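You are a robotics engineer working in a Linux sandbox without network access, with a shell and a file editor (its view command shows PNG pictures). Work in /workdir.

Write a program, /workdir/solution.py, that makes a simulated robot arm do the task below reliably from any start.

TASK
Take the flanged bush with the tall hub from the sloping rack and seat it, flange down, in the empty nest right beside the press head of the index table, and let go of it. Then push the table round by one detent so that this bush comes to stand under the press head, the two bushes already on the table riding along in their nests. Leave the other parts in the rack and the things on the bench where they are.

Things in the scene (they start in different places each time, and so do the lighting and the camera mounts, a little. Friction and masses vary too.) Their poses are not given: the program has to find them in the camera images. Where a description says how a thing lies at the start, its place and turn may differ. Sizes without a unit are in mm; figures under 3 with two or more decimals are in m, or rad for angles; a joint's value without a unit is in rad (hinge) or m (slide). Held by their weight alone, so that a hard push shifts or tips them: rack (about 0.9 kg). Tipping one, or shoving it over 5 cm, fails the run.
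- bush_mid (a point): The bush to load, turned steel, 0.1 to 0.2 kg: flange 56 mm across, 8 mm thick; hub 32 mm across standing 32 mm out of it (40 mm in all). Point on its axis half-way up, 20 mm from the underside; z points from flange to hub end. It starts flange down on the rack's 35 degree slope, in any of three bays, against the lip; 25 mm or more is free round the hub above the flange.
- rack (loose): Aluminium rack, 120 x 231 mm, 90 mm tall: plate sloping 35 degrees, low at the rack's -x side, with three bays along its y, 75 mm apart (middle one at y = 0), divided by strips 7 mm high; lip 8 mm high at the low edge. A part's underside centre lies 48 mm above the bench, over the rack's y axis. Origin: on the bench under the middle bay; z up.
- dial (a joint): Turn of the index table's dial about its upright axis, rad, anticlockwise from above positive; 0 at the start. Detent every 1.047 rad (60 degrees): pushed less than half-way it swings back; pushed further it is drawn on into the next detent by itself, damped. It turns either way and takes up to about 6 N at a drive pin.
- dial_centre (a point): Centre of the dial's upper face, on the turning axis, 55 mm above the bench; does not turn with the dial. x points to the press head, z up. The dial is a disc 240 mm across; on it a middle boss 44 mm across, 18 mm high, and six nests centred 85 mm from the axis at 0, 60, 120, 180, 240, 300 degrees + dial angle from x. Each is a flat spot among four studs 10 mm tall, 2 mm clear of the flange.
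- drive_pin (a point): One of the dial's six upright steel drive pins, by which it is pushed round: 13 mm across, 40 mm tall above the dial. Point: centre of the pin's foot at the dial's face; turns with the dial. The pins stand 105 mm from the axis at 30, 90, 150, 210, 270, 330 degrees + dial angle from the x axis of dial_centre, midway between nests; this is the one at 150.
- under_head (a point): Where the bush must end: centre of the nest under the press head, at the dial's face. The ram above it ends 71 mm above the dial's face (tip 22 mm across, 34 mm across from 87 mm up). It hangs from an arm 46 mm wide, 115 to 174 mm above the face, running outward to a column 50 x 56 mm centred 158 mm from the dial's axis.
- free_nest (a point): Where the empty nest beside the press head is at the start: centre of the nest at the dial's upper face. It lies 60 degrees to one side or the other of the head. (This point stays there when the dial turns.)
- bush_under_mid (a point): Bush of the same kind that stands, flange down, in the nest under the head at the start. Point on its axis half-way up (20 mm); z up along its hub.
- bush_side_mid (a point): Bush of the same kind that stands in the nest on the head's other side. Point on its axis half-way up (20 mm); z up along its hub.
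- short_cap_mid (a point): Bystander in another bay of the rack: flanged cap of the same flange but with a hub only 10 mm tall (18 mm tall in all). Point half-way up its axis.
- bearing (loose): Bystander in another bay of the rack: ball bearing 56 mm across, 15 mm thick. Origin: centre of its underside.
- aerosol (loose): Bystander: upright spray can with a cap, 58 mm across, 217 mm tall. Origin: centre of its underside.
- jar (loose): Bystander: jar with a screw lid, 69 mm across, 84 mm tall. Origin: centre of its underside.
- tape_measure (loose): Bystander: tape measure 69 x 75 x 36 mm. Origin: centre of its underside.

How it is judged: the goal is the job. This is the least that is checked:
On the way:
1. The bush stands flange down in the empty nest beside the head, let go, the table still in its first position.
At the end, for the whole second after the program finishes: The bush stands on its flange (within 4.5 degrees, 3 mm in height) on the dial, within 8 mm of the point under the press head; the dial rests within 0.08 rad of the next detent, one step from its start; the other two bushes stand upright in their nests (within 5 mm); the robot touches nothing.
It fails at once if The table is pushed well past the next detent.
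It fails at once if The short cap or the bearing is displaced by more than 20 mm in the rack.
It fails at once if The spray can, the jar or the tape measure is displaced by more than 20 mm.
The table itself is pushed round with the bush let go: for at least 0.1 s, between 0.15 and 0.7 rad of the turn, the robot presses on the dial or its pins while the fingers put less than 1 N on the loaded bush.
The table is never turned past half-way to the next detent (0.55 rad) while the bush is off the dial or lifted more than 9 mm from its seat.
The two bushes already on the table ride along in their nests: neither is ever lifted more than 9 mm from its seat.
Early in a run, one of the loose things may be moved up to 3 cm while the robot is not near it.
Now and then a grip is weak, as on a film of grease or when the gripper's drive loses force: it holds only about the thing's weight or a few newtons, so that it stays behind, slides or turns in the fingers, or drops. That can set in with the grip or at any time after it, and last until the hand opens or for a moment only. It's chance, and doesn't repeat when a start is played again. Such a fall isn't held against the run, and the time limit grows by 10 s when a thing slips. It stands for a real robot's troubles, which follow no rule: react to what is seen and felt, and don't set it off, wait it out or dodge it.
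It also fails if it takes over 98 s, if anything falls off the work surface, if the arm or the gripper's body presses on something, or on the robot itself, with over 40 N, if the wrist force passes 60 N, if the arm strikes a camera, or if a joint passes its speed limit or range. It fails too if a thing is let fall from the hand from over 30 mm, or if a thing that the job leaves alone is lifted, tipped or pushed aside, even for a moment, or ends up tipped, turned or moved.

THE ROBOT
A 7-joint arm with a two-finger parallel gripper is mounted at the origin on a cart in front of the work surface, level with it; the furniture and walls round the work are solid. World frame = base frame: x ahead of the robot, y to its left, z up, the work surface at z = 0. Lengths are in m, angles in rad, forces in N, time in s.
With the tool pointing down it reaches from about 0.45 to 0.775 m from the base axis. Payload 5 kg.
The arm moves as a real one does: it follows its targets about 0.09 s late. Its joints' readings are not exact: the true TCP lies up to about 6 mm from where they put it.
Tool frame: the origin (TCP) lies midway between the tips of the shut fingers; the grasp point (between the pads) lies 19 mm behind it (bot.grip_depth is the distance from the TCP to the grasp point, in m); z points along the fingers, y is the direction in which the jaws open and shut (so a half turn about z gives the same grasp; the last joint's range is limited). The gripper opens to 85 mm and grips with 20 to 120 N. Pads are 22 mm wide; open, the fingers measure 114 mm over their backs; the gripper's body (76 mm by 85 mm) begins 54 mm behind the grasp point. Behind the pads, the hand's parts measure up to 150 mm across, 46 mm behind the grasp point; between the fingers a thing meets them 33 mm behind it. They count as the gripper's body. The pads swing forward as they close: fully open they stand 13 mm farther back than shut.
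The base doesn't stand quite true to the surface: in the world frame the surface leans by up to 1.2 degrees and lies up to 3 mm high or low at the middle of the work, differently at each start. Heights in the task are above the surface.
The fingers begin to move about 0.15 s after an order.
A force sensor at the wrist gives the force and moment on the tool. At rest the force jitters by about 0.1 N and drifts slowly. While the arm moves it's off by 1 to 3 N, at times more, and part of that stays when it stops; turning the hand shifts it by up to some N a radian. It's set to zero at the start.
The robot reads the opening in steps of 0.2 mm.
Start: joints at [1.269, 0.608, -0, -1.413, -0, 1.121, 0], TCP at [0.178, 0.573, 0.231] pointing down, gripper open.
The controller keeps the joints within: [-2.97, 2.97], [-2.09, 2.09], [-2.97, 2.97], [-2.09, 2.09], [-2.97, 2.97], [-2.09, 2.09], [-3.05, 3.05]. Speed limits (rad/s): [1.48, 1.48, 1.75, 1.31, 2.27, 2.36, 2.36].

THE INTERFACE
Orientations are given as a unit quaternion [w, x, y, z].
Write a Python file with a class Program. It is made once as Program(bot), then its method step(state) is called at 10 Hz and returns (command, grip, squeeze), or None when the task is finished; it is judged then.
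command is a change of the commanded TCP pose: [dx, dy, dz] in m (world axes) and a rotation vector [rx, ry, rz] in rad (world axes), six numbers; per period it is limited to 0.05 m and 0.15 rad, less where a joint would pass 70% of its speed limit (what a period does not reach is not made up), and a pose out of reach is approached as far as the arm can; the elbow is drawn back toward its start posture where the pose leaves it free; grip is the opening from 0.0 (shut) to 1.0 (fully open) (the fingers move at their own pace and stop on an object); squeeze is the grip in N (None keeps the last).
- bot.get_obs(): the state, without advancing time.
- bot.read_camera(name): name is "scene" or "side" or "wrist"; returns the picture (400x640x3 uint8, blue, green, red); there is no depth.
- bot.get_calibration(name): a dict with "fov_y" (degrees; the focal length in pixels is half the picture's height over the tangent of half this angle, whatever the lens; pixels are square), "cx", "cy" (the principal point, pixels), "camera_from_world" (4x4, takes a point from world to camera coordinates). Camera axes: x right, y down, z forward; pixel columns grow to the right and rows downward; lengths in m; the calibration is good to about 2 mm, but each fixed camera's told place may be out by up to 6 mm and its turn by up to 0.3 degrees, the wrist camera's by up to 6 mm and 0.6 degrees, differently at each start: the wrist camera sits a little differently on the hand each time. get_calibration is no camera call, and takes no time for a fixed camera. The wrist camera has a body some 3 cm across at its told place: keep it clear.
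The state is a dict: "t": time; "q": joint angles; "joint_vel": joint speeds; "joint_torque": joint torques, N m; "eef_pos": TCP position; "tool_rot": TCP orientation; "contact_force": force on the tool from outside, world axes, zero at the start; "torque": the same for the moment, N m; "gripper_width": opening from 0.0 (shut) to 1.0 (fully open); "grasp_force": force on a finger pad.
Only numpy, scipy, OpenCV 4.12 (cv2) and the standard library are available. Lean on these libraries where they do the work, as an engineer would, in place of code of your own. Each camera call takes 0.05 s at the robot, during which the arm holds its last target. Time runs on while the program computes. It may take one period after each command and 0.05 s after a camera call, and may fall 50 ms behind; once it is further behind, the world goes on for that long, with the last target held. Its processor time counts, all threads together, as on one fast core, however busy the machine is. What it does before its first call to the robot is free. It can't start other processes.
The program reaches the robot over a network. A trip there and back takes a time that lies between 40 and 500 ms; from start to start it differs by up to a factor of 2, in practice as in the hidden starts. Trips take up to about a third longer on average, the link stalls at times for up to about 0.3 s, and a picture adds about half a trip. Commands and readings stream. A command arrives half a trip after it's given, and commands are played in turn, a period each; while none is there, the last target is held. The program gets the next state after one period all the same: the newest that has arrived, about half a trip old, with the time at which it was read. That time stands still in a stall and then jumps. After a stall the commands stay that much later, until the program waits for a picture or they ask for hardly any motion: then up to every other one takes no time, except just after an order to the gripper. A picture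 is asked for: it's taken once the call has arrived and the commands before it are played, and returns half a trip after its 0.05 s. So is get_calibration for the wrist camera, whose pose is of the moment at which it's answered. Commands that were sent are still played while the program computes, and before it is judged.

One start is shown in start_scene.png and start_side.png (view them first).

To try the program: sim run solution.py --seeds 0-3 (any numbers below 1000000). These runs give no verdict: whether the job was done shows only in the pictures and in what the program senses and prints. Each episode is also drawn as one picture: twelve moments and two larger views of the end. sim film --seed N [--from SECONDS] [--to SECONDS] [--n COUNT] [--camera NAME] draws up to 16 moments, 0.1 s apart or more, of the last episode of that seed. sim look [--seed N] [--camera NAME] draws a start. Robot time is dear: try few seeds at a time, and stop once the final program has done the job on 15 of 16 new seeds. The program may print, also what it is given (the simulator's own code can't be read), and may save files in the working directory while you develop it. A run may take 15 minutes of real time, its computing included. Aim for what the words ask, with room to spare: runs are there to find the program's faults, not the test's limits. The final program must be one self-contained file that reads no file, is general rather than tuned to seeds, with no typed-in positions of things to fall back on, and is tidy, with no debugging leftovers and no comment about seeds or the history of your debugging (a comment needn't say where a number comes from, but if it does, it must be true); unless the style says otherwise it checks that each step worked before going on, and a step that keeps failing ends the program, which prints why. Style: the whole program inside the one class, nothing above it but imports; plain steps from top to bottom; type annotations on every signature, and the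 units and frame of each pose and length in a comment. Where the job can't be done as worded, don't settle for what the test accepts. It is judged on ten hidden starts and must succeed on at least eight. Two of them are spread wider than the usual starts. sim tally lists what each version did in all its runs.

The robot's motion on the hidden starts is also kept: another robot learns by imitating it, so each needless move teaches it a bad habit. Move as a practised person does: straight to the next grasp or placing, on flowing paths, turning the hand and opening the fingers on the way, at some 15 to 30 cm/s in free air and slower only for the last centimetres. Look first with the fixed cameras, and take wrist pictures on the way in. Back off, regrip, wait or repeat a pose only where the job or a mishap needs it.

View /workdir/start_scene.png

View /workdir/start_side.png

```bash
cd /workdir; ls -la; sim --help; sim run --help; sim look --help; sim film --help; nproc; python3 -c "import cv2,scipy,numpy,sys;print(cv2.__version__,scipy.__version__,numpy.__version__,sys.version)"
```

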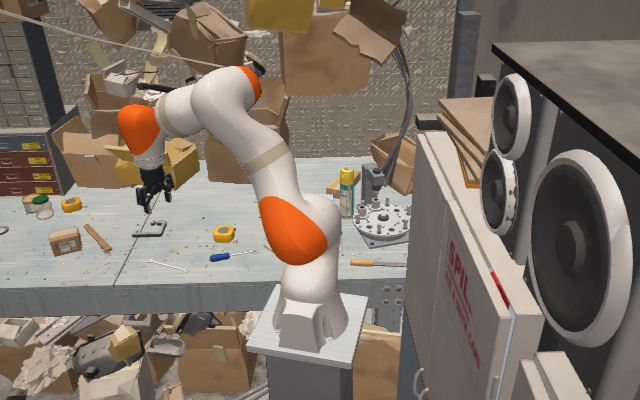

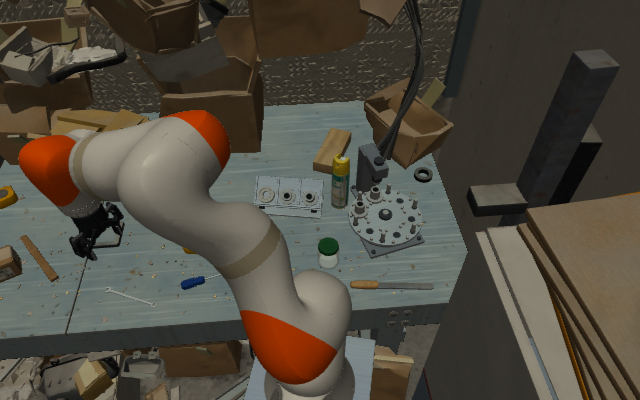

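```text
total 708
drwxr-xr-x  3 agent agent   4096 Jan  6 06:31 .
drwxr-xr-x 23 root  root    4096 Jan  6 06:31 ..
drwxr-xr-x  2 agent agent   4096 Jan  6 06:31 pics
-rw-r--r--  1 agent agent 361284 Jan  1  1970 start_scene.png
-rw-r--r--  1 agent agent 345748 Jan  1  1970 start_side.png
usage: sim [-h] {run,look,film,tally} ...

positional arguments:
  {run,look,film,tally}

options:
  -h, --help            show this help message and exit
usage: sim run [-h] [--seeds SEEDS] [--film] program

positional arguments:
  program

options:
  -h, --help     show this help message and exit
  --seeds SEEDS
  --film
usage: sim look [-h] [--seed SEED] [--camera CAMERA]

options:
  -h, --help       show this help message and exit
  --seed SEED
  --camera CAMERA
usage: sim film [-h] [--seed SEED] [--from START] [--to STOP] [--n N]
                [--camera CAMERA]

options:
  -h, --help       show this help message and exit
  --seed SEED
  --from START
  --to STOP
  --n N
  --camera CAMERA
4
4.12.0 1.16.1 2.3.5 3.13.15 (main, Aug  5 2026, 12:25:43) [GCC 15.3.0]
```

```bash
cd /workdir; for s in 0 1 2 3 4 5; do sim look --seed $s; done; sim look --seed 0 --camera wrist; ls -la pics
```

```text
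picture: /workdir/pics/look_1.png
picture: /workdir/pics/look_2.png
picture: /workdir/pics/look_3.png
picture: /workdir/pics/look_4.png
picture: /workdir/pics/look_5.png
picture: /workdir/pics/look_6.png
picture: /workdir/pics/look_7.png
total 2524
drwxr-xr-x 2 agent agent   4096 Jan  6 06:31 .
drwxr-xr-x 3 agent agent   4096 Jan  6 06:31 ..
-rw-r--r-- 1 agent agent 343227 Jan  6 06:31 look_1.png
-rw-r--r-- 1 agent agent 354326 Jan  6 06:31 look_2.png
-rw-r--r-- 1 agent agent 354179 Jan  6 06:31 look_3.png
-rw-r--r-- 1 agent agent 355529 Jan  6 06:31 look_4.png
-rw-r--r-- 1 agent agent 357519 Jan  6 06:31 look_5.png
-rw-r--r-- 1 agent agent 371597 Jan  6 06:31 look_6.png
-rw-r--r-- 1 agent agent 427882 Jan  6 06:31 look_7.png
```

```bash
cd /workdir; mkdir -p data; cat > cap0.py <<'E'
import numpy as np, cv2, pickle, time, os
class Program:
    def __init__(s,bot):
        d={'obs':bot.get_obs(),'gd':bot.grip_depth}
        for c in ('scene','side','wrist'):
            d[c]=(bot.read_camera(c),bot.get_calibration(c))
        n=len(os.listdir('/workdir/data'))
        pickle.dump(d,open(f'/workdir/data/s{time.time():.3f}.pkl','wb'))
        np.set_printoptions(precision=4,suppress=True)
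        print(d['obs'],d['gd'],[d[c][1] for c in ('scene','side','wrist')], bot.get_obs()['t'])
    def step(s,st): return None
E
sim run cap0.py --seeds 0-0; ls data; python3 -c "
import cv2,numpy as np
im=[cv2.imread(f'pics/look_{i}.png') for i in range(1,8)]
print([i.shape for i in im])
cv2.imwrite('m.png',np.vstack([np.hstack(im[0:2]),np.hstack(im[2:4]),np.hstack(im[4:6]),np.hstack([im[6],im[6]])]))"
```

View /workdir/m.png

```text
seed 0: ran (3.0 s)
  peaks (forces smoothed over 0.04 s; joint_speed as a share of its limit): {'wrist_N': 0.03, 'joint_speed': 0.0}
  printed:
    {'t': 0.0, 'q': array([ 1.269 ,  0.6078,  0.    , -1.4132, -0.    ,  1.1206,  0.    ]), 'joint_vel': array([-0.0033, -0.0012, -0.0027,  0.0001,  0.0016,  0.0053,  0.0005]), 'joint_torque': array([ -0.2387, -58.8685,  -0.6229,  23.6958,  -0.6501,   0.0326,
             0.0063]), 'eef_pos': array([0.1783, 0.5729, 0.2313]), 'tool_rot': array([-0.    ,  0.8054,  0.5928, -0.    ]), 'contact_force': array([0., 0., 0.]), 'torque': array([-0.0045, -0.0029, -0.0067]), 'grasp_force': 0.0, 'gripper_width': 1.0009953161592504} 0.0187 [{'fov_y': 40.89102176022499, 'cx': 321.3015737935756, 'cy': 203.4851129462811, 'camera_from_world': array([[ 0.22  , -0.9747, -0.0392, -0.0465],
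           [-0.4982, -0.0777, -0.8636,  0.3357],
           [ 0.8387,  0.2095, -0.5027,  1.6953],
           [ 0.    ,  0.    ,  0.    ,  1.    ]])}, {'fov_y': 45.24933555268346, 'cx': 315.38670806564227, 'cy': 201.55915416117674, 'camera_from_world': array([[ 0.1725, -0.9846, -0.0268, -0.0171],
           [-0.7254, -0.1086, -0.6797,  0.4554],
           [ 0.6663,  0.1367, -0.733 ,  1.2744],
           [ 0.    ,  0.    ,  0.    ,  1.    ]])}, {'fov_y': 70.99856754497785, 'cx': 323.87985131690004, 'cy': 198.3852626291025, 'camera_from_world': array([[ 0.9548, -0.2971, -0.001 ,  0.0058],
           [-0.286 , -0.92  ,  0.2681,  0.5439],
           [-0.0806, -0.2557, -0.9634,  0.539 ],
           [ 0.    ,  0.    ,  0.    ,  1.    ]])}] 1.5583
1 run
s1799217117.278.pkl
[(400, 640, 3), (400, 640, 3), (400, 640, 3), (400, 640, 3), (400, 640, 3), (400, 640, 3), (400, 640, 3)]
```

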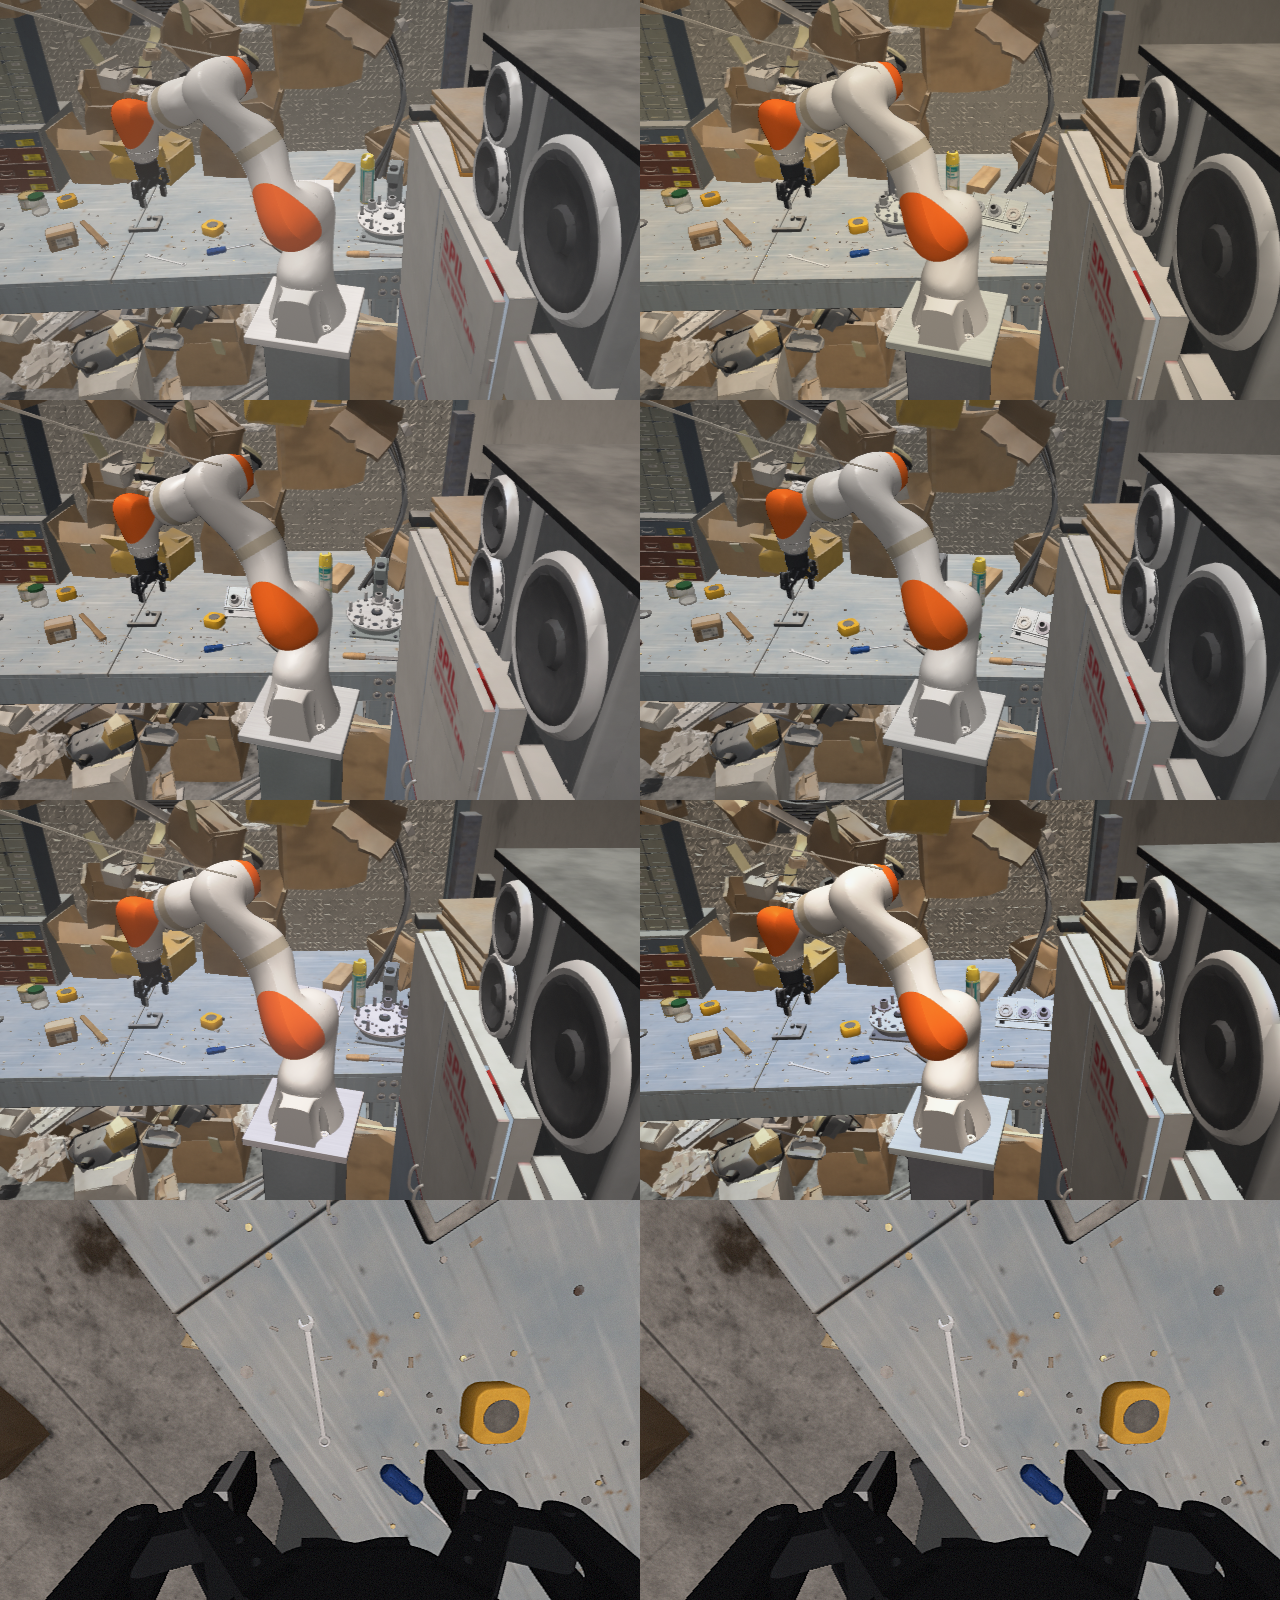

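```bash
cd /workdir; rm pics/*; for s in $(seq 0 15); do sim look --seed $s --camera side; done >/dev/null; ls pics; python3 -c "
import cv2,numpy as np,glob
fs=sorted(glob.glob('pics/look*'),key=lambda f:int(f.split('_')[1][:-4]))
im=[cv2.resize(cv2.imread(f)[110:310,170:490],None,fx=1.5,fy=1.5,interpolation=cv2.INTER_CUBIC) for f in fs]
cv2.imwrite('m.png',np.vstack([np.hstack(im[i:i+4]) for i in range(0,16,4)]))"
```

View /workdir/m.png

```text
look_10.png
look_11.png
look_12.png
look_13.png
look_14.png
look_15.png
look_16.png
look_17.png
look_18.png
look_19.png
look_20.png
look_21.png
look_22.png
look_23.png
look_8.png
look_9.png
```

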